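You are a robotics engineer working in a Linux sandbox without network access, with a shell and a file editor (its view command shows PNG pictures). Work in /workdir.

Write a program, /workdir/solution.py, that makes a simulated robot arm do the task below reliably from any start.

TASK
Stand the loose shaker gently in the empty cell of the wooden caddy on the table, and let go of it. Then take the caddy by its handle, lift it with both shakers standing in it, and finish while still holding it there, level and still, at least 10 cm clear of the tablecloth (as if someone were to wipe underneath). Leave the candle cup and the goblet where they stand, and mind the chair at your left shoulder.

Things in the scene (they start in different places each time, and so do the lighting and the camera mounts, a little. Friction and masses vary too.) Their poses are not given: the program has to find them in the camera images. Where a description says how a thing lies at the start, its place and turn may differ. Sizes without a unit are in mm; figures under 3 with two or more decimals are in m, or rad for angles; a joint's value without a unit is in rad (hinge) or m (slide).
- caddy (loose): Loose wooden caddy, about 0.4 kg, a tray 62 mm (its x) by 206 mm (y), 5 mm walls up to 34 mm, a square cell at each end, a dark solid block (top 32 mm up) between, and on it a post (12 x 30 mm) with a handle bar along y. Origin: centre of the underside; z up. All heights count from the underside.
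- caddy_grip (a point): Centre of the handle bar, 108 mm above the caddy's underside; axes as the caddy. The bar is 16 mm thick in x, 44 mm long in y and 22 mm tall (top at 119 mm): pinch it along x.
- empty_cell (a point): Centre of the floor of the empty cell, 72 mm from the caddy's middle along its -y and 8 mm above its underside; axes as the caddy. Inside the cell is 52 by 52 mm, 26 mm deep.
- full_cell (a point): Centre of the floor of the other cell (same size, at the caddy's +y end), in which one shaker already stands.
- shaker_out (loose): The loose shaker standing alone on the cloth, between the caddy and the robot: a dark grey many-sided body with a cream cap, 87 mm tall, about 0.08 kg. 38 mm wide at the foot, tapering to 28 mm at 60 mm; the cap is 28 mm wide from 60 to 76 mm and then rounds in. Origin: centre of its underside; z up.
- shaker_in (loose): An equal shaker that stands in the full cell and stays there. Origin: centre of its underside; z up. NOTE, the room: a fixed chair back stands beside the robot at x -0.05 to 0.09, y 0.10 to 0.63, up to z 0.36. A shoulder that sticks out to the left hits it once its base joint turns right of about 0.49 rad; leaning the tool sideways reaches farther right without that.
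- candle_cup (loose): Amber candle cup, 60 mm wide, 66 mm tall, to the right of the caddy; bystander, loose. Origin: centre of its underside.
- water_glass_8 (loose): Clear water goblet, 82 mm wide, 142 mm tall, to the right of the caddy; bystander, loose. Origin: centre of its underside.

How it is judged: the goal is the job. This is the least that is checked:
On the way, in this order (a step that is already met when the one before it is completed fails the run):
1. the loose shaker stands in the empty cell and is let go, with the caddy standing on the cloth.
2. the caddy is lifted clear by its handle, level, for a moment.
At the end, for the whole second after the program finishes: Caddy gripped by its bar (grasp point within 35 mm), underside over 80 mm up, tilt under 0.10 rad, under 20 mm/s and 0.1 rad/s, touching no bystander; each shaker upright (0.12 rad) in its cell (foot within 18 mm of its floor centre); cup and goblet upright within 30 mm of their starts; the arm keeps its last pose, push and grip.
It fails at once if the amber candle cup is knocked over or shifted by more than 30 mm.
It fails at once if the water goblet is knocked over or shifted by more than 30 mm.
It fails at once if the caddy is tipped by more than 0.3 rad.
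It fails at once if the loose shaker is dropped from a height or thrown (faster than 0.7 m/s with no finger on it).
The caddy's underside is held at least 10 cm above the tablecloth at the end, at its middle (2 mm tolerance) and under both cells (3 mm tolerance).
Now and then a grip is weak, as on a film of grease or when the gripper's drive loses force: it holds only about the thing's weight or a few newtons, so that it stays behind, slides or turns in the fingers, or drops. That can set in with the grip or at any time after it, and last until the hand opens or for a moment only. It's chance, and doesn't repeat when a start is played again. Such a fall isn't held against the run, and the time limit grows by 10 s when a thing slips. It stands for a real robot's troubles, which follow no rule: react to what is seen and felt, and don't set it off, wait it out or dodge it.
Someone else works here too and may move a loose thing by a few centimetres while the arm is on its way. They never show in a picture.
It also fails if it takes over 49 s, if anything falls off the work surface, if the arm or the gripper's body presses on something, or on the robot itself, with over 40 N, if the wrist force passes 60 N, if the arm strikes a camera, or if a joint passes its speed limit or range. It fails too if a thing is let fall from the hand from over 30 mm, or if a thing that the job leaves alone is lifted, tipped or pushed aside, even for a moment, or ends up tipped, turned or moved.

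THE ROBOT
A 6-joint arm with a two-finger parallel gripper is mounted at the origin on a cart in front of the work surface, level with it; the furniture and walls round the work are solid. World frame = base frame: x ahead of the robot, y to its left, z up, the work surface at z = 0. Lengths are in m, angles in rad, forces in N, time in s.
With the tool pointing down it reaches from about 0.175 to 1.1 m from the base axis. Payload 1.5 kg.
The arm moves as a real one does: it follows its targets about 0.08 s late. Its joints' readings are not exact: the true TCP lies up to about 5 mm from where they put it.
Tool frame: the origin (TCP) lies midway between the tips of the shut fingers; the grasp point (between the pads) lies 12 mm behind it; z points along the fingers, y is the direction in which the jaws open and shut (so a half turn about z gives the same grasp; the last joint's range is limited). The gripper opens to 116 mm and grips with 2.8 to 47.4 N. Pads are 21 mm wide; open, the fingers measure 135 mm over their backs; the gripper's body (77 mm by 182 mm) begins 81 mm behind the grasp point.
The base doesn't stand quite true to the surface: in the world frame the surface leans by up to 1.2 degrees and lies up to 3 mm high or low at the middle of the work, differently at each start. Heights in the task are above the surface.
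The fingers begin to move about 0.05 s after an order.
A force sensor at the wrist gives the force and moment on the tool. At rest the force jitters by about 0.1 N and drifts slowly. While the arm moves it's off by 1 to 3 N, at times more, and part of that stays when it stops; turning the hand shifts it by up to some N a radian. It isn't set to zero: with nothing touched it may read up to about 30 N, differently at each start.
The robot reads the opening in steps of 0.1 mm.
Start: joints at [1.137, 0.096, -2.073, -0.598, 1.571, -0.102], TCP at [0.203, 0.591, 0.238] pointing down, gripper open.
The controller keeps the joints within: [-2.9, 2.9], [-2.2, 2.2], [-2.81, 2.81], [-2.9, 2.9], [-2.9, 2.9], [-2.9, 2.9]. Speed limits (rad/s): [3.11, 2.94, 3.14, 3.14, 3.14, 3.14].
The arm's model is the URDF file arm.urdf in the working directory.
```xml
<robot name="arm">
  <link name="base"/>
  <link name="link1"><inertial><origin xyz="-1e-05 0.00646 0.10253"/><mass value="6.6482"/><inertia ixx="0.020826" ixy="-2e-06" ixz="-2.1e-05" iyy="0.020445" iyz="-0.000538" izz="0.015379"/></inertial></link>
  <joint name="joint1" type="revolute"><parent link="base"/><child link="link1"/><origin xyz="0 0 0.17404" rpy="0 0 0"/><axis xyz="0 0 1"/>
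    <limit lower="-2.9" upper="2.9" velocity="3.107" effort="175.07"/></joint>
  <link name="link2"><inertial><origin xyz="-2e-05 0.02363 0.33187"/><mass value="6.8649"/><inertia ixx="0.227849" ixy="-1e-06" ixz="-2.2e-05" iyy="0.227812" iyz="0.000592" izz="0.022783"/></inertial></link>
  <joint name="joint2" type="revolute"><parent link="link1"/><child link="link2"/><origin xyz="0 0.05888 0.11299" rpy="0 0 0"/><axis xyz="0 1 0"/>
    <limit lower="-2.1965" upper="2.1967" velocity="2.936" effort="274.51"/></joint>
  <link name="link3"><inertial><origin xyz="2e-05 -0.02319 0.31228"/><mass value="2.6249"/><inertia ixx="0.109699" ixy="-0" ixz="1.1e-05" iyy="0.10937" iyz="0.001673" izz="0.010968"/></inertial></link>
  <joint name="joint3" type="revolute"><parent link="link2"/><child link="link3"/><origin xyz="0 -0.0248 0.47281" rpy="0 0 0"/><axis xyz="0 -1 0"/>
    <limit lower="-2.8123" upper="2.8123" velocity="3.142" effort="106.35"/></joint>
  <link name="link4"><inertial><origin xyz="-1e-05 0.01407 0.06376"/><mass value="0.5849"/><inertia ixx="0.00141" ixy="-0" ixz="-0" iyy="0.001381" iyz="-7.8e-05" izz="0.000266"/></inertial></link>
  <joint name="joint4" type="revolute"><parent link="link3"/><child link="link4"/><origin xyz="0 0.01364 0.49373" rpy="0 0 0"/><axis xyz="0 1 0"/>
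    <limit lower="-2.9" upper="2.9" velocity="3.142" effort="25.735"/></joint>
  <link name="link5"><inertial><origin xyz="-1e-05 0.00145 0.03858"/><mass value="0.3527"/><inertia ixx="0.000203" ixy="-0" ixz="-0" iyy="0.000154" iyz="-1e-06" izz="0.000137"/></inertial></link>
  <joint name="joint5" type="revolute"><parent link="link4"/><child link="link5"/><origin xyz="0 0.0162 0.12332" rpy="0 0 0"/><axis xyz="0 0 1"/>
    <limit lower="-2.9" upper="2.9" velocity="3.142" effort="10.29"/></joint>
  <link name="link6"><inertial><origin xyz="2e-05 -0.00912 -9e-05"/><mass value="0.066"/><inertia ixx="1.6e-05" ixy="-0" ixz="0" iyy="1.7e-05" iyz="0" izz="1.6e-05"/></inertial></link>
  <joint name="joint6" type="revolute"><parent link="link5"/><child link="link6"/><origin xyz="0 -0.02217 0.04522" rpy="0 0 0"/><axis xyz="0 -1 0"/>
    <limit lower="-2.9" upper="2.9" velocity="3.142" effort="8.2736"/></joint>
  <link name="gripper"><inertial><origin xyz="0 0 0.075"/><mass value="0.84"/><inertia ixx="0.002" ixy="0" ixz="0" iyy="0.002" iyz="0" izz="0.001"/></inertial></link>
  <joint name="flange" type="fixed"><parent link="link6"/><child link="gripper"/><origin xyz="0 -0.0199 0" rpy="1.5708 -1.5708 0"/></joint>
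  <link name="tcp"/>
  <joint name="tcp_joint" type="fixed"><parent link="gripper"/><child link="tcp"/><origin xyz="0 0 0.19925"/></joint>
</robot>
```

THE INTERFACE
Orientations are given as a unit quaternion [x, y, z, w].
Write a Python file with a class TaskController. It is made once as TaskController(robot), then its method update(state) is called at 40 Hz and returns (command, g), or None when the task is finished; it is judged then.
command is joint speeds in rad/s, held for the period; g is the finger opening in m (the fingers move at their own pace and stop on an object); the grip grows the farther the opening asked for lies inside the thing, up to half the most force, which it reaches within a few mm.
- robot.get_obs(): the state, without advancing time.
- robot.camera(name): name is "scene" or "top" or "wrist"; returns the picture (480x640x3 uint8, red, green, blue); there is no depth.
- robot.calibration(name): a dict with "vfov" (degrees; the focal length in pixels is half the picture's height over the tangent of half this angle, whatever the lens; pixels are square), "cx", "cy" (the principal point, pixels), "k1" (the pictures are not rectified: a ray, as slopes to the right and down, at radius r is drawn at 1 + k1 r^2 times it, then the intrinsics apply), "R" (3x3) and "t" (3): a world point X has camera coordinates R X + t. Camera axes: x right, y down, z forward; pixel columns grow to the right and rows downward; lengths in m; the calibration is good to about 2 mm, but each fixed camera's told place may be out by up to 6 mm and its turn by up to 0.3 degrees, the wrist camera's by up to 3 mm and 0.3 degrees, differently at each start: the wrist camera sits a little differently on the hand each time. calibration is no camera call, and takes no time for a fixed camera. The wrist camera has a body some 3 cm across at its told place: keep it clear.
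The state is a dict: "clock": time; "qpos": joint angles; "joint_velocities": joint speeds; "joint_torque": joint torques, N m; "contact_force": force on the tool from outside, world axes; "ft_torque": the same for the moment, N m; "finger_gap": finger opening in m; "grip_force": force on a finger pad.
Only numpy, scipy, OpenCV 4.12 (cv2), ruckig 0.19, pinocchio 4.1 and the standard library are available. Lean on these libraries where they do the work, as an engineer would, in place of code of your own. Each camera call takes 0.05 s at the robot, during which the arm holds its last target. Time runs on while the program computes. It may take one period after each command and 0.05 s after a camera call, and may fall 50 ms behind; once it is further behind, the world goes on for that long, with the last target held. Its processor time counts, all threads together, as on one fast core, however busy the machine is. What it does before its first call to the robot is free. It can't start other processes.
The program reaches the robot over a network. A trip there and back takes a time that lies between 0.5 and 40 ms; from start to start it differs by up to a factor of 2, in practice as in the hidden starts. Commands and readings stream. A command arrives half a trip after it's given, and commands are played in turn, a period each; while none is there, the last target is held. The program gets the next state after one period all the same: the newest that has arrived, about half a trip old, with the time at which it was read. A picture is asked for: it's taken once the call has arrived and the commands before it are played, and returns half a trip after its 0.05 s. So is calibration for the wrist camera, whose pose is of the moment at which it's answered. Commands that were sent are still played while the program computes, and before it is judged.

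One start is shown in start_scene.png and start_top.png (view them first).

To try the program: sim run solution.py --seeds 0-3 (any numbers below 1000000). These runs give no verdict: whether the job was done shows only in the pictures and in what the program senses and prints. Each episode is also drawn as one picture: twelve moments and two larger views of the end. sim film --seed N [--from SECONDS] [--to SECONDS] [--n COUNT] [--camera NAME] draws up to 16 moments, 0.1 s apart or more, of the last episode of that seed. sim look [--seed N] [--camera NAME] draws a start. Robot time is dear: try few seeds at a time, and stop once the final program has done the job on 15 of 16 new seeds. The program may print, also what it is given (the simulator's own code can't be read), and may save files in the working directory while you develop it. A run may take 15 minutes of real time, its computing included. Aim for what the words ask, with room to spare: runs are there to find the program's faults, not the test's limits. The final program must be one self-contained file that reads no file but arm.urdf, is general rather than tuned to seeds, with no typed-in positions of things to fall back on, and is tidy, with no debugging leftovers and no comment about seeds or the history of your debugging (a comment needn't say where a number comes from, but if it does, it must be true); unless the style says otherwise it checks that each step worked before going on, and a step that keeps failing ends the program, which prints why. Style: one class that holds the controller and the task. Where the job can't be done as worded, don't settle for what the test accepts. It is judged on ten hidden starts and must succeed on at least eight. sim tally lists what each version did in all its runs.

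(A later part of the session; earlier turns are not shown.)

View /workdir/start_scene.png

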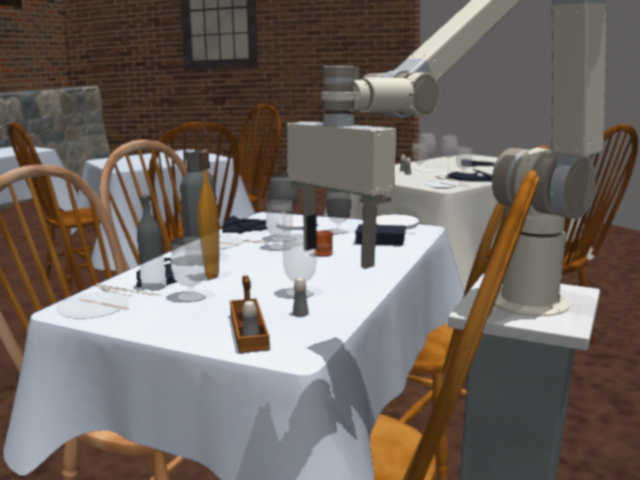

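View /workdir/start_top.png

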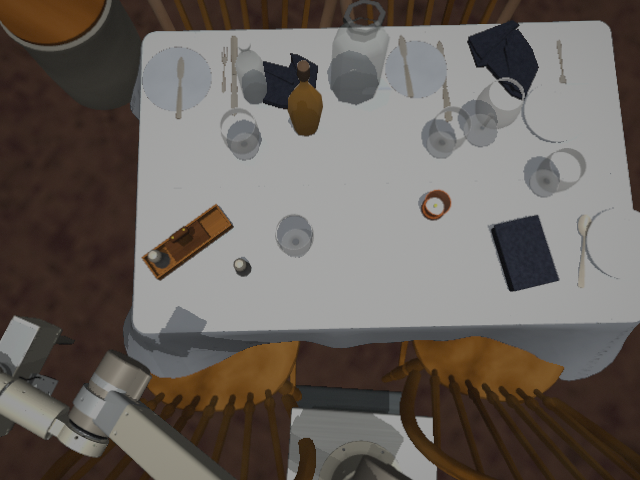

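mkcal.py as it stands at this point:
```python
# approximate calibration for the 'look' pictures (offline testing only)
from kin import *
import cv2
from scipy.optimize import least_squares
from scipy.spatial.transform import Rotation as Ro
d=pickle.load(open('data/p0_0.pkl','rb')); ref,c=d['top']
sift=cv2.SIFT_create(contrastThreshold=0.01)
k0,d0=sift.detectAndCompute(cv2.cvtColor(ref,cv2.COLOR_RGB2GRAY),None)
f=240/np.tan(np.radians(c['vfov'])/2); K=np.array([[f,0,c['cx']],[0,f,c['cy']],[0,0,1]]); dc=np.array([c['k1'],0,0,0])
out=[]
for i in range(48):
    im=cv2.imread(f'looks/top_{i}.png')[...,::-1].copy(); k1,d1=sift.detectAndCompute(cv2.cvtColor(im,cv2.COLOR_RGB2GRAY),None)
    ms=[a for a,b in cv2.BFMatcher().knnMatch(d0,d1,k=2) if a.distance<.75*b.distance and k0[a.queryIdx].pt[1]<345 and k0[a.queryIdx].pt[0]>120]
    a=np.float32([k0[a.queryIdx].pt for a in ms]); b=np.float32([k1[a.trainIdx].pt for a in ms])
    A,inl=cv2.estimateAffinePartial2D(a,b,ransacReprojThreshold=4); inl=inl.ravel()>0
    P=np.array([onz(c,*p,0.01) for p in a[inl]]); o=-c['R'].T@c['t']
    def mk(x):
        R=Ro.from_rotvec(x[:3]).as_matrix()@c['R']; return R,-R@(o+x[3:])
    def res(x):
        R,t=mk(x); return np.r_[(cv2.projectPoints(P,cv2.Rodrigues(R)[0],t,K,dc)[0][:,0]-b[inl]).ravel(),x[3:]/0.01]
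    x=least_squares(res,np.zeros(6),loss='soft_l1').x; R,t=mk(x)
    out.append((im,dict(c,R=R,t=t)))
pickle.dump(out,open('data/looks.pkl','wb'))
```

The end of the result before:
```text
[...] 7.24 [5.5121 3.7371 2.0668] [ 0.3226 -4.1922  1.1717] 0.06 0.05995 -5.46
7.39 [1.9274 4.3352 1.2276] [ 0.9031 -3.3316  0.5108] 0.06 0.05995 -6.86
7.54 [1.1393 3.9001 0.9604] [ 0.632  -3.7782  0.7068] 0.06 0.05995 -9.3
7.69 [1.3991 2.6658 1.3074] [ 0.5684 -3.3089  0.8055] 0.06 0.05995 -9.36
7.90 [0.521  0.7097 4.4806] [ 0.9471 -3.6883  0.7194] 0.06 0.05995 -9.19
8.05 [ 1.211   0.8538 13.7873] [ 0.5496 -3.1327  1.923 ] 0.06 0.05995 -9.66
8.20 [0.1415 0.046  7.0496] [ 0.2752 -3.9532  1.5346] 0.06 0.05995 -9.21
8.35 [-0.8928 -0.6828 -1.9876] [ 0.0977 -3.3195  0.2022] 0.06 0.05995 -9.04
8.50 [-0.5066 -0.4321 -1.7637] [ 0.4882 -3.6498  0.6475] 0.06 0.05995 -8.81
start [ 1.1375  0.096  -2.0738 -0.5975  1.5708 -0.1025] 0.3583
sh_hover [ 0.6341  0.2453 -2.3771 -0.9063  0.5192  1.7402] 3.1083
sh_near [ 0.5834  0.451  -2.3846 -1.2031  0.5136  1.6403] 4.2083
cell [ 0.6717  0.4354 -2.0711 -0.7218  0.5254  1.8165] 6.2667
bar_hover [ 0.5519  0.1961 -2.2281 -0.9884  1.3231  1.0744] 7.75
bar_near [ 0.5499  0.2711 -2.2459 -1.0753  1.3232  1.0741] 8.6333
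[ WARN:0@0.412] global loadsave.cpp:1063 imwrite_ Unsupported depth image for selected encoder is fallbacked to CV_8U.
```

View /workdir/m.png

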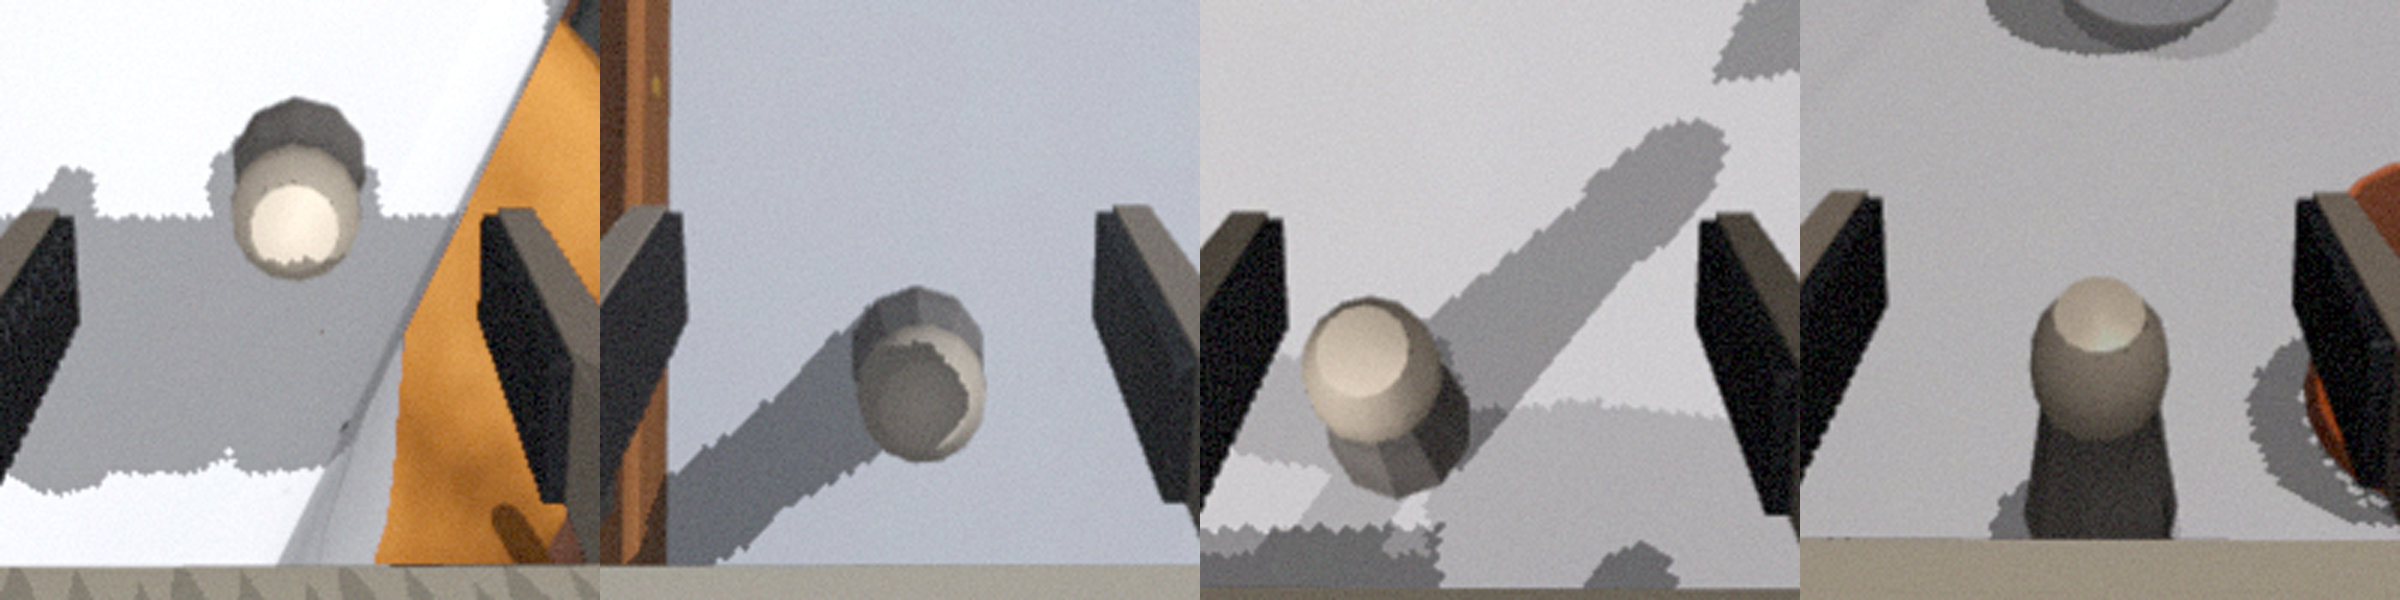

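```bash
cd /workdir; cat > solution.py <<'E'
"""Stand the loose shaker in the caddy's empty cell, then lift the caddy by its handle.

The top camera finds the things roughly; the wrist camera then fits their outlines just before
each grasp or placement. The chair stops the base joint from turning far to the right, so the tool
leans instead, and a search picks a lean and heading that keep the hand clear of everything.

A hand pose is [x, y, z, heading, lean] of the grasp point: the jaws stay level, and the fingers
lean away from straight down towards the heading, with the wrist camera on the upper side.
A thing's pose is [x, y, z, yaw, tilt about its x, tilt about its y] of its origin.
"""
from itertools import product
from types import SimpleNamespace

import cv2
import numpy as np
import pinocchio as pin
from ruckig import ControlInterface, InputParameter, OutputParameter, Result, Ruckig
from scipy.ndimage import map_coordinates
from scipy.optimize import approx_fprime
from scipy.spatial.transform import Rotation

PERIOD = 0.025
UP = np.array([0.0, 0.0, 1.0])
MAX_SETBACKS = 4

# Arm and gripper.
TIP = 0.012                     # grasp point to TCP
WRIST_BACK = 0.2293             # grasp point to the crossing of joint axes 5 and 6
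WRIST_LINK = 0.1685             # from there to joint axis 4
WRIST_SIDE = 0.0639             # offset of that crossing to the left of the base axis
BASE_LEAST, BASE_EASY = 0.515, 0.56     # base angles: the least allowed by the chair, and ample
CLEAR_LEAST, CLEAR_EASY = 0.007, 0.028  # the same for the hand's distance to things
JOINT_BOUNDS = np.array([[BASE_LEAST - 0.005, -2.1, -2.75, -2.3, 0.25, -2.8],
                         [2.8, 2.1, 2.75, 2.3, 2.8, 2.8]])
JOINT_SPEED = 1.6
FREE, CARRY, NEAR, TOUCH = 0.4, 0.18, 0.1, 0.009    # speeds of the hand, m/s
BUMP_FORCE, TOUCH_FORCE = 14.0, 3.5

# Things.
CAP_WIDTH, CAP_HEIGHT = 0.028, 0.074    # where the shaker is pinched
BAR_WIDTH, BAR_HEIGHT = 0.016, 0.104    # where the handle is pinched
EMPTY_CELL = np.array([0.0, -0.072, 0.008])
FULL_CELL = np.array([0.0, 0.072, 0.008])
OPEN_WIDE, OPEN_RELEASE = 0.066, 0.046
CARRY_LIFT = 0.05               # takes the shaker's foot over the caddy's walls
SLIDE_LIFT = 0.005              # takes the caddy's weight off the cloth
FINAL_LIFT = 0.125

# The map of the work area that the top picture is resampled to.
CELL = 0.002
GRID = np.stack(np.meshgrid(np.arange(0.24, 0.96, CELL), np.arange(-0.26, 0.66, CELL), [0.0],
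                            indexing="ij"), -1)[:, :, 0]


def box(half_x, half_y, bottom, top, step=1.0):
    """Points that fill a box, corners included."""
    spans = [(-half_x, half_x), (-half_y, half_y), (bottom, top)]
    return np.array(list(product(*[np.linspace(a, b, 2 + int((b - a) / step)) for a, b in spans])))


def rings(*profile, sides=12):
    """Points on level circles, each given as (radius, height)."""
    turn = np.linspace(0, 2 * np.pi, sides, endpoint=False)
    return np.vstack([np.c_[r * np.cos(turn), r * np.sin(turn), np.full(sides, z)]
                      for r, z in profile])


def rotation(pose):
    return Rotation.from_euler("ZXY", pose[3:]).as_matrix()


def locate(pose, points):
    """World coordinates of points given in a thing's frame."""
    return points @ rotation(pose).T + pose[:3]


def shifted(pose, offset):
    return np.r_[pose[:3] + offset, pose[3:]]


# Convex shapes that the cameras look for.
TRAY = box(0.031, 0.103, 0.0, 0.034)
SHAKER_BODY = rings((0.0186, 0.0), (0.0137, 0.060), sides=24)
SHAKER_CAP = rings((0.0135, 0.060), (0.014, 0.068), (0.014, 0.076), (0.009, 0.087), sides=24)

# Point clouds that the hand keeps away from.
SHAKER_CLOUD = rings((0.019, 0.0), (0.017, 0.03), (0.014, 0.06), (0.014, 0.085), sides=6)
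CADDY_CLOUD = np.vstack([box(0.031, 0.103, 0.034, 0.034, 0.025)[::2],
                         box(0.008, 0.022, 0.097, 0.119, 0.02), box(0.006, 0.015, 0.055, 0.076),
                         FULL_CELL + SHAKER_CLOUD * [1.3, 1.3, 1.0]])
GOBLET_CLOUD = rings((0.042, 0.0), (0.042, 0.05), (0.048, 0.085), (0.048, 0.115), (0.045, 0.145))
CHAIR_CLOUD = box(0.0, 0.265, 0.0, 0.36, 0.09)[::2] + [0.09, 0.365, 0.0]


class TaskController:
    def __init__(self, robot):
        self.robot = robot
        self.model = pin.buildModelFromUrdf("arm.urdf")
        self.data = self.model.createData()
        self.tcp = self.model.getFrameId("tcp")
        self.state = None
        self.joints = None      # commanded joint angles
        self.hand = None        # commanded hand pose
        self.opening = 0.116    # commanded finger opening
        self.grip = None        # (gap, force) of the grip on the thing that is held
        self.home = None        # hand pose that leaves the top camera's view free
        self.caddy = None
        self.shaker = None      # the loose shaker; None once it stands in its cell
        self.bystanders = None  # point cloud of everything else
        self.cloth = None       # map of where the caddy may stand
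        self.script = self._run()

    def update(self, state):
        self.state = state
        speeds = next(self.script, None)
        return None if speeds is None else (speeds, self.opening)

    # ---------------------------------------------------------------- the task

    def _run(self):
        """The whole job, as a generator of joint speeds. Each step returns its trouble, if any."""
        self.joints = self.state["qpos"].copy()
        self.home = self.hand = self._hand_pose(self.joints)
        setbacks = 0
        try:
            yield from self._survey()
            while True:
                last = self.shaker is None
                trouble = yield from (self._lift_caddy() if last else self._stow_shaker())
                if trouble:
                    setbacks += 1
                    self._say(trouble)
                    if setbacks > MAX_SETBACKS:
                        raise RuntimeError("too many setbacks")
                    yield from self._recover()
                elif last:
                    self._say("done: holding the caddy with both shakers")
                    return
        except RuntimeError as error:
            self._say(f"giving up: {error}")

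    def _survey(self):
        """Find everything from above, then measure the caddy and the shaker from close by."""
        yield from self._travel(self.home)
        for _ in range(3):
            if self._map_table((yield from self._look("top"))):
                if (yield from self._inspect()):
                    return
                yield from self._travel(self.home)
        raise RuntimeError("cannot find the caddy and an upright shaker")

    def _inspect(self):
        """Look at the caddy and the shaker with the wrist camera. False if either is missing."""
        self.opening = OPEN_WIDE
        yield from self._travel(self._overlook())
        view = yield from self._look()
        if not self._find_caddy(view):
            return False
        if self.shaker is None:
            return self._stands_in(view, EMPTY_CELL)
        return self._find_shaker(view)

    def _recover(self):
        """Back off from a step that went wrong, and find out how things stand now."""
        yield from self._release()
        yield from self._move(shifted(self.hand, 0.05 * UP), NEAR, guard=np.inf)
        if not (yield from self._inspect()):
            yield from self._survey()

    def _stow_shaker(self):
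        """Take the loose shaker and stand it in the empty cell."""
        shift = self._plan_shift()
        if shift is not None:
            trouble = yield from self._slide_caddy(shift)
            if trouble:
                return trouble
        trouble = yield from self._take(lambda: self._plan_shaker(self.caddy)[1], self._find_shaker,
                                        CAP_WIDTH)
        if trouble:
            return f"shaker: {trouble}"
        picked = self.hand
        foot = self._to_hand(picked, self.shaker[:3])
        trouble = yield from self._carry_shaker(foot)
        if trouble:
            if self._holding():
                yield from self._put_back(picked, foot)
            return f"shaker: {trouble}"
        yield from self._release()
        yield from self._move(self._hover(self.hand), NEAR)
        self.shaker = None
        self._say("shaker let go in the empty cell")

    def _carry_shaker(self, foot):
        """Bring the held shaker, whose foot is at `foot` in the hand, down onto the cell's floor."""
        if not (yield from self._move(shifted(self.hand, CARRY_LIFT * UP), NEAR)):
            return "lost on lifting"
        seen = self._foot_in_hand((yield from self._look()), foot)
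        if seen is None:
            return "stayed behind or slid on lifting"
        foot = seen
        for _ in range(3):
            place = self._plan_place(self.caddy, self.hand[4:], foot)[1][0]
            route = self._plan_carry(place, foot)
            if route is None:
                return "no clear way to the cell"
            for hand in route:
                if not (yield from self._move(hand, CARRY)):
                    return "grip lost or hand bumped on the way"
            expected = locate(self.caddy, EMPTY_CELL)
            view = yield from self._look(held=foot)
            if not self._find_caddy(view):
                return "caddy not in sight"
            foot = self._foot_in_hand(view, foot)
            if foot is None:
                return "slid on the way"
            if np.linalg.norm(locate(self.caddy, EMPTY_CELL) - expected) < 0.012:
                break
        else:
            return "the caddy keeps moving"
        place = self._hand_at(locate(self.caddy, EMPTY_CELL), place[3], place[4], foot)
        if not (yield from self._move(np.r_[place[:2], self.hand[2], place[3:]], CARRY)):
            return "grip lost or hand bumped over the caddy"
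        return (yield from self._set_down(place))

    def _put_back(self, picked, foot):
        """Stand the held shaker back where it came from."""
        above = np.r_[picked[:2], self.hand[2], picked[3:]]
        if (yield from self._move(above, CARRY)):
            yield from self._set_down(picked)

    def _slide_caddy(self, goal):
        """Ease the caddy across the cloth to where the hand can get at its empty cell."""
        self._say("the cell is out of easy reach: sliding the caddy over first")
        trouble = yield from self._take(lambda: self._plan_bar(self.caddy, goal)[1],
                                        self._find_caddy, BAR_WIDTH)
        if trouble:
            return f"caddy: {trouble}"
        start = self.hand
        turn = goal[3] - self.caddy[3]
        end = start + np.r_[goal[:2] - self.caddy[:2], 0.0, turn, 0.0]
        if not (yield from self._move(shifted(start, SLIDE_LIFT * UP), NEAR)):
            return "caddy: grip lost"
        arrived = yield from self._move(shifted(end, SLIDE_LIFT * UP), NEAR)
        self.caddy = self.caddy + np.r_[self.hand[:2] - start[:2], 0.0, self.hand[3] - start[3], 0, 0]
        trouble = yield from self._set_down(np.r_[self.hand[:2], start[2], self.hand[3:]])
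        if trouble or not arrived:
            return "caddy: grip lost or bumped while sliding"
        yield from self._release()
        yield from self._move(self._hover(self.hand), NEAR)
        if not self._find_caddy((yield from self._look())):
            return "caddy: not in sight after sliding"

    def _lift_caddy(self):
        """Take the caddy by its handle and hold it up, checking that it stays put in the hand."""
        def find(view):
            return self._find_caddy(view) and self._stands_in(view, EMPTY_CELL)

        trouble = yield from self._take(lambda: self._plan_bar(self.caddy)[1], find, BAR_WIDTH)
        if trouble:
            return f"caddy: {trouble}"
        grasp, sag = self.hand, 0.0
        for lift in (0.02, FINAL_LIFT, FINAL_LIFT):
            if not (yield from self._move(shifted(grasp, lift * UP), NEAR)):
                trouble = "grip lost on lifting"
                break
            expected = shifted(self.caddy, lift * UP)
            view = yield from self._look()
            pose = self._fit(view, self._caddy_outline, expected, [0.004, 0.01, 0.01, 0.03, 0.1, 0.03],
                             drop=lift)
            if pose is None:
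                trouble = "no longer in the hand"
                break
            sag, tilt = expected[2] - pose[2], np.linalg.norm(pose[4:] - expected[4:])
            self._say(f"caddy lifted {1000 * (lift - sag):.0f} mm, tilted {tilt:.3f} rad")
            if sag > 0.006 or tilt > 0.05 or not self._holding():
                trouble = "sliding or turning in the fingers"
                break
        if trouble:
            if self.state["finger_gap"] > BAR_WIDTH / 2:
                yield from self._set_down(shifted(grasp, max(sag, 0.0) * UP))
            return f"caddy: {trouble}"

    # ---------------------------------------------------------------- taking and setting down

    def _take(self, plan, find, width):
        """Close the fingers on a thing. plan() gives the grasp; find(view) locates the thing anew."""
        self.opening = OPEN_WIDE
        for _ in range(4):
            grasp = plan()
            if grasp is None:
                return "no clear grasp within reach"
            yield from self._travel(self._hover(grasp))
            if not find((yield from self._look())):
                return "not as expected from above"
            grasp = plan()
            if grasp is None or self._distance(self._hover(grasp), self.hand) > 0.02:
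                continue
            yield from self._move(self._hover(grasp), NEAR)
            if not (yield from self._move(grasp, NEAR)):
                return "hand bumped on the way down"
            if not find((yield from self._look())):
                return "not between the fingers"
            final = plan()
            if final is not None and np.linalg.norm(final[:3] - grasp[:3]) < 0.006:
                return (yield from self._close(width))
            yield from self._move(self._hover(grasp), NEAR)
        return "keeps moving"

    def _close(self, width):
        """Shut the fingers, slowly at the end, and check that they hold something this wide."""
        self.opening = width + 0.01
        for _ in range(40):
            if self.state["finger_gap"] < width + 0.013:
                break
            yield from self._wait(PERIOD)
        while self.opening > width - 0.008:
            self.opening -= 0.04 * PERIOD
            yield from self._wait(PERIOD)
        yield from self._wait(0.25)
        gap, force = self.state["finger_gap"], self.state["grip_force"]
        if abs(gap - width) > 0.004 or force < 8.0:
            return f"poor grip ({1000 * gap:.1f} mm, {force:.1f} N)"
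        self.grip = gap, force

    def _holding(self):
        """Whether the fingers still feel as they did when they closed."""
        return (self.grip is not None and self.state["finger_gap"] > self.grip[0] - 0.002
                and self.state["grip_force"] > 0.4 * self.grip[1])

    def _set_down(self, rest):
        """Lower the held thing until it is felt to stand; `rest` is the hand pose expected then."""
        self.grip = None
        above = shifted(rest, 0.006 * UP)
        if self.hand[2] > above[2] and not (yield from self._move(above, 0.06, guard=8.0)):
            return "met something on the way down"
        yield from self._wait(0.15)
        yield from self._move(shifted(rest, -0.006 * UP), TOUCH, guard=TOUCH_FORCE)

    def _release(self):
        self.grip = None
        self.opening = max(self.opening, OPEN_RELEASE)
        for _ in range(40):
            yield from self._wait(PERIOD)
            if self.state["finger_gap"] > self.opening - 0.003:
                break

    # ---------------------------------------------------------------- planning

    def _plan_shift(self):
        """A pose to slide the caddy to, if that makes the shaker's way much easier; else None."""
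        stay = self._plan_shaker(self.caddy)[0]
        if stay < 3.0:
            return None
        steps = np.arange(-0.2, 0.21, 0.04)
        goals = self.caddy + np.array([[x, y, 0, turn, 0, 0] for x, y, turn in
                                       product(steps, steps, np.arange(-0.8, 0.81, 0.4))])
        cells = np.array([locate(goal, EMPTY_CELL) for goal in goals])
        upright = np.c_[cells, np.zeros((len(goals), 2))]
        effort = (np.linalg.norm(goals[:, :2] - self.caddy[:2], axis=1)
                  + 0.08 * abs(goals[:, 3] - self.caddy[3])
                  + 1.2 * np.maximum(0.48 - self._posture(upright)[0], 0))
        others = np.vstack([self.bystanders, locate(self.shaker, SHAKER_CLOUD)])
        best, best_cost, tried = None, stay - 2.0, 0
        for goal in goals[np.argsort(effort)]:
            if not self._can_slide(goal, others):
                continue
            cost = self._plan_bar(self.caddy, goal)[0]
            if cost < best_cost:
                cost = 0.5 * cost + self._plan_shaker(goal)[0]
                if cost < best_cost:
                    best, best_cost = goal, cost
            tried += 1
            if best_cost < 1.5 or tried >= (12 if best is not None else 60):
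                break
        if best is None and not np.isfinite(stay):
            raise RuntimeError("the chair leaves no clear way to get the shaker into its cell")
        return best

    def _can_slide(self, goal, others):
        """Whether the caddy ends up well on the cloth and passes the other things at a distance."""
        rows, columns = np.rint((locate(goal, TRAY) - GRID[0, 0])[:, :2] / CELL).astype(int).T
        if not map_coordinates(self.cloth, [rows, columns], order=0).all():
            return False
        gaps = []
        for pose in np.linspace(self.caddy, goal, 8):
            beyond = abs((others - pose[:3]) @ rotation(pose))[:, :2] - TRAY[-1, :2]
            gaps.append(np.linalg.norm(np.maximum(beyond, 0), axis=1).min())
        return min(gaps) >= min(0.025, gaps[0])

    def _plan_shaker(self, caddy):
        """Cost and hand pose of the best grasp on the shaker that also lets it into the cell."""
        leans = np.radians(np.arange(0, 67, 3))
        obstacles = np.vstack([self.bystanders, locate(caddy, CADDY_CLOUD)])
        grasps = self._fan(self.shaker[:3] + CAP_HEIGHT * UP, leans)
        costs, grasps = self._best_headings(grasps, obstacles, OPEN_WIDE)
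        usable = np.isfinite(costs)
        costs[usable] += self._plan_place(caddy, leans[usable])[0] + 1.5 * leans[usable] ** 2
        best = np.argmin(costs)
        return costs[best], grasps[best] if np.isfinite(costs[best]) else None

    def _plan_place(self, caddy, leans, foot=None):
        """For each lean, the cost and the best hand pose that stands the shaker in the cell."""
        cell = locate(caddy, EMPTY_CELL)
        obstacles = np.vstack([self.bystanders, locate(caddy, CADDY_CLOUD)])
        costs, hands = self._best_headings(self._fan(cell + CAP_HEIGHT * UP, leans), obstacles,
                                           OPEN_RELEASE)
        if foot is not None:
            hands = [self._hand_at(cell, *hand[3:], foot) if np.isfinite(cost) else None
                     for cost, hand in zip(costs, hands)]
        return costs, hands

    def _plan_bar(self, *poses):
        """Cost and hand pose of the best grasp on the handle that suits all these caddy poses."""
        leans = np.radians(np.arange(0, 64, 3))
        loose = [] if self.shaker is None else [locate(self.shaker, SHAKER_CLOUD)]
        costs, grasps = leans ** 2, []
        for pose in poses:
            heading = np.full(len(leans), pose[3] - np.pi / 2)
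            hands = np.c_[np.tile(locate(pose, BAR_HEIGHT * UP), (len(leans), 1)), heading, leans]
            obstacles = np.vstack([self.bystanders, locate(pose, FULL_CELL + SHAKER_CLOUD), *loose])
            costs = costs + self._approach_cost(hands, obstacles, OPEN_WIDE)
            grasps.append(hands)
        best = np.argmin(costs)
        return costs[best], grasps[0][best] if np.isfinite(costs[best]) else None

    def _plan_carry(self, place, foot):
        """A clear route for the held shaker to a spot beside the cell from which it can be seen."""
        if place is None:
            return None
        obstacles = np.vstack([self.bystanders, locate(self.caddy, CADDY_CLOUD)])
        rim = locate(self.caddy, box(0.031, 0.031, 0.026, 0.026, 0.02) + EMPTY_CELL)
        lifts = CARRY_LIFT - EMPTY_CELL[2] + np.array([0.0, 0.03, 0.06, 0.09, 0.12])
        spots = np.array([shifted(place, [reach * np.cos(turn), reach * np.sin(turn), lift])
                          for lift, reach, turn in product(lifts, (0.05, 0.08), np.arange(0, 6.2, 0.52))])
        detour = np.linalg.norm(spots[:, :2] - self.hand[:2], axis=1) + \
            np.linalg.norm(spots[:, :2] - place[:2], axis=1)
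        effort = detour + 2 * spots[:, 2] - 0.4 * self._in_sight(spots, rim, foot)
        fallback = None
        for spot in spots[np.argsort(effort)]:
            route = [np.r_[self.hand[:2], max(spot[2], self.hand[2]), self.hand[3:]], spot]
            path = np.vstack([np.linspace(*route, 12), np.linspace(spot, np.r_[place[:2], spot[2:]], 5)])
            if self._posture(path)[0].min() < min(BASE_EASY - 0.02, self._posture(path[[0, -1]])[0].min()) - 1e-3:
                continue
            clearance = self._clearance(path, obstacles, CAP_WIDTH, foot).min()
            if clearance > 0.014:
                return route
            if fallback is None and clearance > CLEAR_LEAST:
                fallback = route
        return fallback

    def _overlook(self):
        """A hand pose, high up, from which the wrist camera sees both the caddy and the shaker."""
        points = locate(self.caddy, TRAY)
        if self.shaker is not None:
            points = np.vstack([points] + 4 * [locate(self.shaker, 0.04 * UP + box(0.03, 0.03, 0, 0))[::4]])
        steps = np.arange(-0.06, 0.19, 0.03)
        hands = np.array([[*(points.mean(0)[:2] + [x, y]), 0.22, heading, lean] for x, y, heading, lean
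                          in product(steps - 0.12, steps, (-1.4, -1.0, -0.6), (0.0, 0.2, 0.4))])
        hands = hands[self._cost(hands, self.bystanders, OPEN_WIDE) == 0]
        effort = np.linalg.norm(hands[:, :2] - points.mean(0)[:2], axis=1) + 0.05 * hands[:, 4]
        return hands[np.argmin(effort - 2 * self._in_sight(hands, points, margin=25))]

    @staticmethod
    def _fan(point, leans):
        """Hand poses at one point, a row of headings for each lean."""
        headings = np.radians(np.arange(-120, 61, 10))
        return np.array([[[*point, heading, lean] for heading in headings]
                         for lean in leans]).reshape(len(leans), len(headings), 5)

    def _best_headings(self, fan, obstacles, opening):
        costs = self._approach_cost(fan.reshape(-1, 5), obstacles, opening).reshape(fan.shape[:2])
        costs += 0.15 * (fan[..., 3] - (BASE_EASY - np.pi / 2)) ** 2
        rows, best = np.arange(len(fan)), costs.argmin(1)
        return costs[rows, best], fan[rows, best]

    def _approach_cost(self, hands, obstacles, opening):
        """The cost of each hand pose or of the pose it is approached from, whichever is higher."""
        costs = self._cost(hands, obstacles, opening)
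        usable = np.isfinite(costs)
        costs[usable] = np.maximum(costs[usable], self._cost(self._hover(hands[usable]), obstacles, opening))
        return costs

    def _cost(self, hands, obstacles, opening):
        """Zero with ample room to the chair and the obstacles, infinite with too little."""
        base = self._posture(hands)[0]
        clearance = np.zeros(len(hands))
        clearance[base >= BASE_LEAST] = self._clearance(hands[base >= BASE_LEAST], obstacles, opening)
        costs = (np.maximum(CLEAR_EASY - clearance, 0) / 0.014) ** 2 + (np.maximum(BASE_EASY - base, 0) / 0.025) ** 2
        return np.where(clearance < CLEAR_LEAST, np.inf, costs)

    def _clearance(self, hands, obstacles, opening, foot=None):
        """For each hand pose, the least distance of hand, wrist and held shaker to the obstacles."""
        if not len(hands):
            return np.zeros(0)
        near = np.linalg.norm(obstacles[:, :2] - hands[:, :2].mean(0), axis=1) < 0.36 + np.ptp(hands[:, :2], axis=0).max()
        offsets = (obstacles[near] - hands[:, None, :3]).astype(np.float32)
        axes = self._axes(hands).astype(np.float32)
        x, y, z = np.moveaxis(offsets @ axes, -1, 0)
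        least = np.full(len(hands), np.inf)
        for (mid_x, mid_y, mid_z), half in self._hand_boxes(opening):
            squares = sum(np.maximum(abs(v) - h, 0) ** 2 for v, h in zip((x - mid_x, abs(y) - mid_y, z - mid_z), half))
            least = np.minimum(least, np.sqrt(squares.min(1, initial=1.0)))
        for centre in self._posture(hands)[1]:
            apart = offsets - (centre - hands[:, :3])[:, None].astype(np.float32)
            distance = np.sqrt(np.einsum("ijk,ijk->ij", apart, apart).min(1, initial=1.0))
            least = np.minimum(least, np.minimum(distance, centre[:, 2]) - 0.05)
        if foot is not None:
            apart = offsets - (axes @ foot)[:, None]
            beyond = np.hypot(np.maximum(np.linalg.norm(apart[..., :2], axis=-1) - 0.019, 0),
                              np.maximum(abs(apart[..., 2] - 0.044) - 0.044, 0))
            least = np.minimum(least, beyond.min(1, initial=1.0))
        return least

    @staticmethod
    def _hand_boxes(opening):
        """Centres and half sizes of finger, finger slide, body, camera and wrist, in the hand's frame."""
        return [((0.0, opening / 2 + 0.005, -0.0345), (0.0105, 0.005, 0.0465)),
                ((0.0, opening / 2 + 0.025, -0.079), (0.02, 0.025, 0.004)),
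                ((0.0, 0.0, -0.128), (0.0385, 0.091, 0.047)),
                ((0.068, 0.005, -0.166), (0.02, 0.02, 0.02)),
                ((0.0, 0.0, -0.235), (0.035, 0.035, 0.06))]

    # ---------------------------------------------------------------- kinematics

    @staticmethod
    def _axes(hands):
        """Tool axes, as matrix columns, of one hand pose or many."""
        angles = np.stack([hands[..., 3], -hands[..., 4]], -1)
        return Rotation.from_euler("ZY", angles).as_matrix() * [1, -1, -1]

    def _hover(self, hands):
        """Where a grasp is approached from: above it, and back along the fingers."""
        hovers = hands.copy()
        hovers[..., :3] += 0.035 * UP - 0.03 * self._axes(hands)[..., 2] if len(hands) else 0.0
        return hovers

    def _to_hand(self, hand, point):
        return (point - hand[:3]) @ self._axes(hand)

    def _hand_at(self, point, heading, lean, foot):
        """The hand pose that brings `foot`, fixed in the hand, to a point."""
        hand = np.r_[point, heading, lean]
        return shifted(hand, -self._axes(hand) @ foot)

    @staticmethod
    def _distance(one, other):
        """Length of the move between two hand poses, counting turns by the sweep of the hand."""
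        return np.linalg.norm((one - other) * [1, 1, 1, 0.12, 0.2])

    def _posture(self, hands):
        """For many hand poses at once: the base angle, and points along the arm's wrist link."""
        along = self._axes(hands)[..., 2]
        wrist = hands[:, :3] - WRIST_BACK * along
        base = np.arctan2(wrist[:, 1], wrist[:, 0]) - np.arcsin(WRIST_SIDE / np.hypot(*wrist[:, :2].T))
        left = np.c_[-np.sin(base), np.cos(base), np.zeros(len(base))]
        link = np.cross(along, left)
        link *= WRIST_LINK / np.linalg.norm(link, axis=1, keepdims=True)
        return base, [wrist - link / 2, wrist - link, wrist - link - 0.06 * left]

    def _tool_frame(self, joints):
        pin.framesForwardKinematics(self.model, self.data, joints)
        return self.data.oMf[self.tcp]

    def _hand_pose(self, joints):
        frame = self._tool_frame(joints)
        axes = frame.rotation
        return np.r_[frame.translation - TIP * axes[:, 2], np.arctan2(axes[1, 0], axes[0, 0]), np.arcsin(axes[2, 0])]

    def _solve(self, hand, joints):
        """Joint angles for a hand pose, found from nearby ones."""
        axes = self._axes(hand)
        goal = pin.SE3(axes, hand[:3] + TIP * axes[:, 2])
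        for _ in range(20):
            error = pin.log6(self._tool_frame(joints).actInv(goal)).vector
            if abs(error).max() < 1e-6:
                return joints
            joints = joints + np.linalg.solve(pin.computeFrameJacobian(self.model, self.data, joints, self.tcp), error)
        raise RuntimeError("a hand pose is out of reach")

    # ---------------------------------------------------------------- motion

    def _wait(self, seconds):
        for _ in range(round(seconds / PERIOD)):
            yield np.zeros(6)

    def _travel(self, goal):
        """Take the empty hand to a pose, over whatever is in the way."""
        start = self.hand
        if self._distance(start, goal) < 1e-3:
            return
        clouds = [self.bystanders, locate(self.caddy, CADDY_CLOUD)]
        if self.shaker is not None:
            clouds.append(locate(self.shaker, SHAKER_CLOUD))
        else:
            clouds.append(locate(self.caddy, EMPTY_CELL + SHAKER_CLOUD))
        obstacles = np.vstack(clouds)
        needed = min(0.02, self._clearance(np.array([start, goal]), obstacles, self.opening).min() - 0.003)
        for height, side in product((0.0, 0.15, 0.18, 0.22, 0.27), (0.0, 0.04, 0.08)):
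            aside = side * np.array([-np.sin(BASE_EASY), np.cos(BASE_EASY), 0.0])
            route = [start, *[shifted(end, aside + max(height - end[2], 0) * UP) for end in (start, goal)], goal]
            path = np.vstack([np.linspace(*leg, 12) for leg in zip(route, route[1:])])
            base = self._posture(path)[0]
            if base.min() > min(BASE_EASY - 0.015, base[0], base[-1]) - 1e-3 and \
                    self._clearance(path, obstacles, self.opening).min() > needed:
                for hand in route[1:]:
                    if not (yield from self._move(hand, FREE, guard=2 * BUMP_FORCE)):
                        raise RuntimeError("the hand ran into something")
                return
        raise RuntimeError("no clear way for the hand")

    def _move(self, goal, speed, guard=BUMP_FORCE):
        """Move the hand in a straight line. Stops early, returning False, if the wrist force
        changes by more than `guard` or the grip on a held thing changes."""
        start = self.hand
        length = self._distance(start, goal)
        if length < 2e-4:
            return True
        path = [self.joints]
        for hand in np.linspace(start, goal, 11)[1:]:
            path.append(self._solve(hand, path[-1]))
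        if (path < JOINT_BOUNDS[0]).any() or (path > JOINT_BOUNDS[1]).any():
            raise RuntimeError("a move would take a joint too near the chair or its limit")
        top_speed = min(speed / length, JOINT_SPEED / (10 * abs(np.diff(path, axis=0)).max()))
        timing, now, then = Ruckig(1, PERIOD), InputParameter(1), OutputParameter(1)
        now.current_position, now.target_position = [0.0], [1.0]
        now.max_velocity = [top_speed]
        now.max_acceleration = [max(2.5 * top_speed, 0.4 / length)]
        now.max_jerk = [8 * now.max_acceleration[0]]
        rest_force, strikes, result = self.state["contact_force"], 0, Result.Working
        while result == Result.Working:
            if strikes < 2:
                pushed = np.linalg.norm(self.state["contact_force"] - rest_force) > guard
                strikes = strikes + 1 if pushed or (self.grip and not self._holding()) else 0
            if strikes == 2:
                now.control_interface = ControlInterface.Velocity
                now.max_acceleration, now.max_jerk = [1.5 / length], [40 / length]
            result = timing.update(now, then)
            then.pass_to_input(now)
            self.hand = start + (goal - start) * then.new_position[0]
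            before, self.joints = self.joints, self._solve(self.hand, self.joints)
            yield (self.joints - before) / PERIOD
        return strikes < 2

    # ---------------------------------------------------------------- vision

    def _look(self, camera="wrist", held=None):
        """Let the arm come to rest and take a picture. `held` is the foot of a shaker in the hand."""
        if camera == "wrist":
            yield from self._wait(0.3)
        picture = self.robot.camera(camera)
        view = self._view(picture, self.robot.calibration(camera))
        self.state = self.robot.get_obs()
        if camera == "wrist":
            view.hand = self._hand_pose(self.state["qpos"])
            view.hidden = self._hand_mask(self.state["finger_gap"], held)
        return view

    @staticmethod
    def _view(picture, calibration):
        """A picture as two channels, `tone` for the shakers and `wood`, with its camera."""
        red, _, blue = cv2.split(picture.astype(np.float32))
        level = np.percentile(red[::8, ::8], 75)
        return SimpleNamespace(**calibration, tone=2 * np.sqrt(red / level),
                               wood=np.tanh((red - 1.4 * blue) / (0.14 * level)),
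                               hidden=np.zeros(red.shape, np.uint8))

    @staticmethod
    def _project(camera, points):
        local = points @ camera.R.T + camera.t
        slopes = local[..., :2] / np.maximum(local[..., 2:], 0.005)
        bend = 1 + camera.k1 * np.minimum((slopes ** 2).sum(-1, keepdims=True), 2.0)
        return slopes * bend * 240 / np.tan(np.radians(camera.vfov) / 2) + [camera.cx, camera.cy]

    @staticmethod
    def _sample(image, pixels, order=0, outside=0):
        return map_coordinates(image, [pixels[..., 1], pixels[..., 0]], order=order, cval=outside)

    def _mount(self):
        """The wrist camera's calibration in the hand's frame; the arm must be at rest."""
        camera = SimpleNamespace(**self.robot.calibration("wrist"))
        frame = self._tool_frame(self.state["qpos"])
        camera.t = camera.t + camera.R @ frame.act(-TIP * UP)
        camera.R = camera.R @ frame.rotation
        return camera

    def _hand_mask(self, opening, foot=None):
        """The pixels of the wrist picture that the hand, and a shaker in it, cover."""
        shapes = [box(half[0], half[1], -half[2], half[2]) + np.multiply(centre, [1, side, 1])
                  for centre, half in self._hand_boxes(opening)[:3] for side in (1, -1)]
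        if foot is not None:
            shapes.append(foot + np.vstack([SHAKER_BODY, SHAKER_CAP]) @ self._axes(self.hand))
        mask = np.zeros((480, 640), np.uint8)
        for shape in shapes:
            cv2.fillConvexPoly(mask, cv2.convexHull(self._project(self.mount, shape).astype(np.int32)), 1)
        return cv2.dilate(mask, np.ones((13, 13)))

    def _in_sight(self, hands, points, foot=None, margin=6):
        """For each hand pose, the share of the points that the wrist camera would see."""
        mask = self._hand_mask(OPEN_WIDE if foot is None else CAP_WIDTH, foot)
        mask = cv2.dilate(mask, np.ones((2 * margin + 1,) * 2), borderValue=1, borderType=cv2.BORDER_CONSTANT)
        pixels = self._project(self.mount, (points - hands[:, None, :3]) @ self._axes(hands))
        return 1 - self._sample(mask, pixels, outside=1).mean(1)

    def _map_table(self, view):
        """Find the caddy, the loose shaker and the bystanders in the top picture."""
        def flat(image, height):
            pixels = self._project(view, GRID + height * UP).astype(np.float32)
            return cv2.remap(image, pixels, None, cv2.INTER_LINEAR, borderMode=cv2.BORDER_REPLICATE)

        def peak(score):
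            index = np.unravel_index(score.argmax(), score.shape)
            return score[index], GRID[index]

        def away_from(point, radius):
            return np.linalg.norm(GRID[..., :2] - point[:2], axis=-1) > radius

        # The caddy is a wooden rectangle with cloth round it; the shaker in it tells its ends apart.
        wood = flat(view.wood, 0.025)
        found = []
        for yaw in np.arange(-np.pi / 3, 2 * np.pi / 3, 0.08):
            span = np.arange(-60, 61) * CELL
            along = abs(np.add.outer(-np.sin(yaw) * span, np.cos(yaw) * span)) - 0.104
            across = abs(np.add.outer(np.cos(yaw) * span, np.sin(yaw) * span)) - 0.032
            beyond = np.maximum(along, across)
            inside, round_it = beyond < 0, (beyond > 0.003) & (beyond < 0.014)
            found.append((*peak(cv2.filter2D(wood, -1, inside / inside.sum() - round_it / round_it.sum())), yaw))
        score, middle, yaw = max(found, key=lambda item: item[0])
        caddy = np.r_[middle, yaw, 0.0, 0.0]
        if score < 0.9:
            return False
        fills = [self._sample(view.wood, self._project(view, locate(caddy, cell + rings((0.006, 0.05))))).mean() < 0
                 for cell in (EMPTY_CELL, FULL_CELL)]
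        if fills[0] and not fills[1]:
            caddy[3] += np.pi
        self.caddy = caddy
        off_caddy = (abs((GRID - middle) @ rotation(caddy))[..., :2] > TRAY[-1, :2] + 0.014).any(-1)

        # The cloth is the largest patch that is not brown, with its holes filled.
        contours = cv2.findContours(((wood < 0) | ~off_caddy).astype(np.uint8), cv2.RETR_EXTERNAL,
                                    cv2.CHAIN_APPROX_SIMPLE)[0]
        cloth = cv2.fillPoly(np.zeros(wood.shape, np.uint8), [max(contours, key=cv2.contourArea)], 1)
        inland = cv2.distanceTransform(cloth, cv2.DIST_L2, 5) * CELL
        self.cloth = (inland > 0.045).astype(np.uint8)

        # A shaker is a bright disc over a dark one; a goblet is a rim over a foot and a dark stem.
        def circles(height, inner, outer, order, contrast):
            return np.maximum(self._circles(flat(view.tone, height), inner, outer, order, contrast), 0)

        coloured = (wood > 0) & off_caddy
        free = off_caddy & (inland > 0.015) & (cv2.dilate(coloured.astype(np.uint8), np.ones((15, 15))) == 0)
        self.shaker = None
        if not all(fills):
            cap = np.maximum(-self._circles(flat(view.tone, 0.078), 0.007, 0.014, 1, 0.05), 0)
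            score, foot = peak(np.sqrt(cap * circles(0.0, 0.016, 0.021, 1, 0.05)) * free * ~away_from(middle, 0.35))
            self.last_score = score
            if score < 0.25:
                return False
            self.shaker = np.r_[foot, 0.0, 0.0, 0.0]
            free &= away_from(foot, 0.05)
        goblets = free * np.cbrt(circles(0.142, 0.032, 0.039, 2, 0.008) * circles(0.0, 0.030, 0.035, 2, 0.008)
                                 * circles(0.03, 0.004, 0.014, 1, 0.008))
        clouds = [CHAIR_CLOUD]
        while peak(goblets)[0] > 0.33:
            foot = peak(goblets)[1]
            clouds.append(foot + GOBLET_CLOUD)
            goblets *= away_from(foot, 0.06)

        # Coloured things: one of the candle cup's size is that low, a larger one is taken to be tall.
        for contour in cv2.findContours((coloured & (inland > 0.01)).astype(np.uint8), cv2.RETR_EXTERNAL,
                                        cv2.CHAIN_APPROX_NONE)[0]:
            radius = cv2.minEnclosingCircle(contour)[1] * CELL
            if radius > 0.015:
                edge = GRID[contour[::9, 0, 1], contour[::9, 0, 0]]
                clouds += [edge + z * UP for z in np.arange(0.0, 0.08 if radius < 0.048 else 0.3, 0.035)]
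        self.bystanders = np.vstack(clouds)
        return True

    @staticmethod
    def _circles(image, inner, outer, order, contrast):
        """How well the gradients in a ring round each pixel point outwards (order 1), or either
        outwards or inwards (order 2)."""
        gradient = (cv2.Sobel(image, -1, 0, 1) + 1j * cv2.Sobel(image, -1, 1, 0)) / 8
        field = (gradient / (abs(gradient) + 1e-9)) ** order * abs(gradient) / (abs(gradient) + contrast)
        span = np.arange(-int(outer / CELL), int(outer / CELL) + 1) * CELL
        spokes = np.add.outer(span, 1j * span)
        ring = (abs(spokes) >= inner) & (abs(spokes) <= outer)
        kernel = (spokes / (abs(spokes) + 1e-9)) ** order * ring / ring.sum()
        return cv2.filter2D(field.real, -1, kernel.real) + cv2.filter2D(field.imag, -1, kernel.imag)

    def _find_caddy(self, view):
        """Update the caddy's pose from a wrist picture; False if it is not seen."""
        pose = self._fit(view, self._caddy_outline, self.caddy, [0.03, 0.03, 0.004, 0.2, 0, 0], reach=0.05, turn=0.3)
        if pose is not None:
            self.caddy = pose
        return pose is not None

    def _find_shaker(self, view):
        """Update the loose shaker's pose from a wrist picture; False if it is not seen."""
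        guess = np.r_[self.shaker[:2], self.caddy[2], 0, 0, 0]
        pose = self._fit(view, self._shaker_outline, guess, [0.03, 0.03, 0.003, 0, 0, 0], reach=0.055)
        if pose is not None:
            self.shaker = pose
        return pose is not None

    def _stands_in(self, view, cell):
        """Whether an upright shaker is seen in a cell of the caddy."""
        guess = np.r_[locate(self.caddy, cell), 0, 0, 0]
        pose = self._fit(view, self._shaker_outline, guess, [0.01, 0.01, 0.001, 0, 0, 0], reach=0.009)
        return pose is not None and np.linalg.norm(pose[:3] - guess[:3]) < 0.013

    def _foot_in_hand(self, view, foot):
        """Where the held shaker's foot is seen in the hand; None unless that is still near `foot`."""
        view = SimpleNamespace(**{**vars(view), "hidden": self._hand_mask(CAP_WIDTH)})
        guess = np.r_[view.hand[:3] + self._axes(view.hand) @ foot, 0, 0, 0]
        pose = self._fit(view, self._shaker_outline, guess, [0.005, 0.005, 0.003, 0, 0, 0], reach=0.004)
        if pose is not None and np.linalg.norm(pose[:3] - guess[:3]) < 0.006:
            return self._to_hand(view.hand, pose[:3])

    def _caddy_outline(self, view, pose):
        """The channel that shows the tray, points on its outline, and the sign of each edge."""
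        points, normals, _ = self._silhouette(view, pose, TRAY)
        return view.wood, points, normals, np.full(len(points), -1)

    def _shaker_outline(self, view, pose):
        """The same for a shaker: its body is darker than what is round it, its cap may be either."""
        body, body_normals, _ = self._silhouette(view, pose, SHAKER_BODY)
        cap, cap_normals, hull = self._silhouette(view, pose, SHAKER_CAP)
        shown = np.array([cv2.pointPolygonTest(hull, tuple(pixel), True) < -2
                          for pixel in self._project(view, locate(pose, body))])
        return (view.tone, np.vstack([body[shown], cap]), np.vstack([body_normals[shown], cap_normals]),
                np.r_[np.ones(shown.sum()), np.zeros(len(cap))])

    def _silhouette(self, view, pose, shape, count=90):
        """Evenly spread points of a convex shape that lie on its outline, their outward normals in
        the picture, and that outline."""
        pixels = self._project(view, locate(pose, shape)).astype(np.float32)
        loop = cv2.convexHull(pixels, returnPoints=False)[:, 0]
        loop = np.r_[loop, loop[0]]
        sides = np.diff(pixels[loop], axis=0)
        lengths = np.linalg.norm(sides, axis=1)
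        run = np.r_[0, np.cumsum(lengths)]
        marks = (np.arange(count) + 0.5) * run[-1] / count
        points = np.c_[tuple(np.interp(marks, run, column) for column in shape[loop].T)]
        normals = (sides[:, ::-1] * [1, -1] / lengths[:, None])[np.searchsorted(run, marks) - 1]
        return points, normals, pixels[loop]

    def _fit(self, view, outline, guess, spread, reach=0.0, turn=0.0, drop=0.0):
        """Fit a thing's outline to the picture; None if it is not there. The search covers `reach`
        sideways, `turn` in yaw and `drop` downwards; `spread` says how far to trust the guess."""
        image, points, normals, signs = outline(view, guess)
        blurred = cv2.GaussianBlur(image, (0, 0), 2.0)
        gradient = np.dstack([cv2.Sobel(blurred, -1, 1, 0), cv2.Sobel(blurred, -1, 0, 1)]) / 8
        gradient *= ((1 - view.hidden) / (np.hypot(gradient[..., 0], gradient[..., 1]) + 0.02))[..., None]
        gradient = np.pad(gradient, ((1, 1), (1, 1), (0, 0)))
        sideways = np.linspace(-reach, reach, 2 * int(reach / 0.0025) + 1)
        offsets = np.array(list(product(sideways, sideways, -np.arange(0, drop + 1e-6, 0.004))))
        best, pose = -1.0, guess
        for yaw in np.linspace(-turn, turn, 2 * int(turn / 0.05) + 1):
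            turned = guess + [0, 0, 0, yaw, 0, 0]
            _, points, normals, signs = outline(view, turned)
            pixels = self._project(view, locate(turned, points[::2]) + offsets[:, None])
            columns, rows = np.moveaxis(np.clip(pixels + 1.5, 0, [641, 481]).astype(int), -1, 0)
            slopes = np.einsum("ijk,jk->ij", gradient[rows, columns], normals[::2])
            scores = (self._polarise(slopes, signs[::2]) ** 3).mean(1)
            if scores.max() > best:
                best, pose = scores.max(), shifted(turned, offsets[scores.argmax()])

        image = cv2.GaussianBlur(image, (0, 0), 0.8)
        for window in (6, 5, 4, 3, 3):
            _, points, normals, signs = outline(view, pose)
            pixels = self._project(view, locate(pose, points))
            steps = np.arange(-window, window + 0.1, 0.5)
            rays = pixels[:, None] + steps[:, None] * normals[:, None]
            shown = ~self._sample(view.hidden, rays, outside=1).any(1)
            edges = self._polarise(np.gradient(self._sample(image, rays, order=1), 0.5, axis=1), signs[:, None])
            crest = edges * (abs(steps - steps[edges.argmax(1), None]) <= 1.0) + 1e-9
            gaps = (crest ** 3 @ steps) / (crest ** 3).sum(1)
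            strong = shown & (edges.max(1) > 0.025)
            if strong.sum() < 15:
                return None
            weights = strong / np.sqrt(1 + (3 * gaps / window) ** 2) / (0.3 * np.sqrt(strong.sum()))
            slide = approx_fprime(pose, lambda p: (self._project(view, locate(p, points)) * normals).sum(1), 1e-6)
            design = np.vstack([weights[:, None] * slide * spread, np.eye(6)])
            wanted = np.r_[weights * (gaps + slide @ (pose - guess)), np.zeros(6)]
            pose = guess + spread * np.linalg.lstsq(design, wanted, rcond=None)[0]
        matched = (strong & (abs(gaps) < 1.3)).sum()
        self.last_fit = (matched, shown.sum(), pixels[shown], (strong & (abs(gaps) < 1.3))[shown], pose)
        return pose if matched >= max(15, 0.55 * shown.sum()) else None

    @staticmethod
    def _polarise(slopes, signs):
        """Edge strengths: slopes of the expected sign, or of either where the sign is zero."""
        return np.where(signs == 0, abs(slopes), np.maximum(slopes * signs, 0))

    def _say(self, text):
        print(f"{self.state['clock']:5.1f} s  {text}")
E
python3 - <<'E'
import re
s=open('/workdir/solution.py').read()
s=s.replace("""        self.home = self.hand = self._hand_pose(self.joints)
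""","""        self.home = self.hand = self._hand_pose(self.joints)
        self.mount = self._mount()
""").replace("""        self.caddy = None
        self.shaker""","""        self.mount = None       # the wrist camera in the hand's frame
        self.caddy = None
        self.shaker""")
open('/workdir/solution.py','w').write(s)
E
cat > off.py <<'E'
import solution as S, pickle, glob, cv2, numpy as np, time
np.set_printoptions(precision=4,suppress=True,linewidth=170)
P0=pickle.load(open('data/p0_0.pkl','rb'))
class Rb:
    def calibration(s,n): return P0['wrist'][1]
def new():
    c=S.TaskController(Rb()); c.state=P0['st']; c.joints=c.state['qpos'].copy(); c.home=c.hand=c._hand_pose(c.joints); c.mount=c._mount(); return c
def draw(c,im):
    m,n,px,ok,_=c.last_fit
    for p,o in zip(px,ok): cv2.circle(im,(int(p[0]*16),int(p[1]*16)),8,(0,255,0) if o else (0,0,255),-1,cv2.LINE_AA,4)
    return '%d/%d'%(m,n)
E
cat > t1.py <<'E'
from off import *
rows=[]
for f in sorted(glob.glob('data/p1_*')):
    d=pickle.load(open(f,'rb')); c=new(); t=time.process_time(); print(c._map_table(c._view(*d['top'])),c.caddy,c.shaker,c.last_score,len(c.bystanders),time.process_time()-t)
    row=[]
    for tag,im,cal,st,h in d['pics'][1:]:
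        v=c._view(im,cal); c.hand=h; v.hidden=c._hand_mask(st['finger_gap']); o=im[...,::-1].copy()
        cv2.drawContours(o,cv2.findContours(v.hidden,0,2)[0],-1,(255,0,0))
        for name,fn in (('caddy',c._find_caddy),('shaker',c._find_shaker),('full',lambda v:c._stands_in(v,S.FULL_CELL)),('empty',lambda v:c._stands_in(v,S.EMPTY_CELL))):
            c.last_fit=None; t=time.process_time(); r=fn(v); t=time.process_time()-t
            if c.last_fit: print(' ',tag,name,r,draw(c,o),c.last_fit[4][:4],'%.2f'%t)
        row.append(o)
    rows.append(np.hstack([row[k] for k in (0,1,3,4)]))
cv2.imwrite('m.png',np.vstack(rows))
E
python3 t1.py
```

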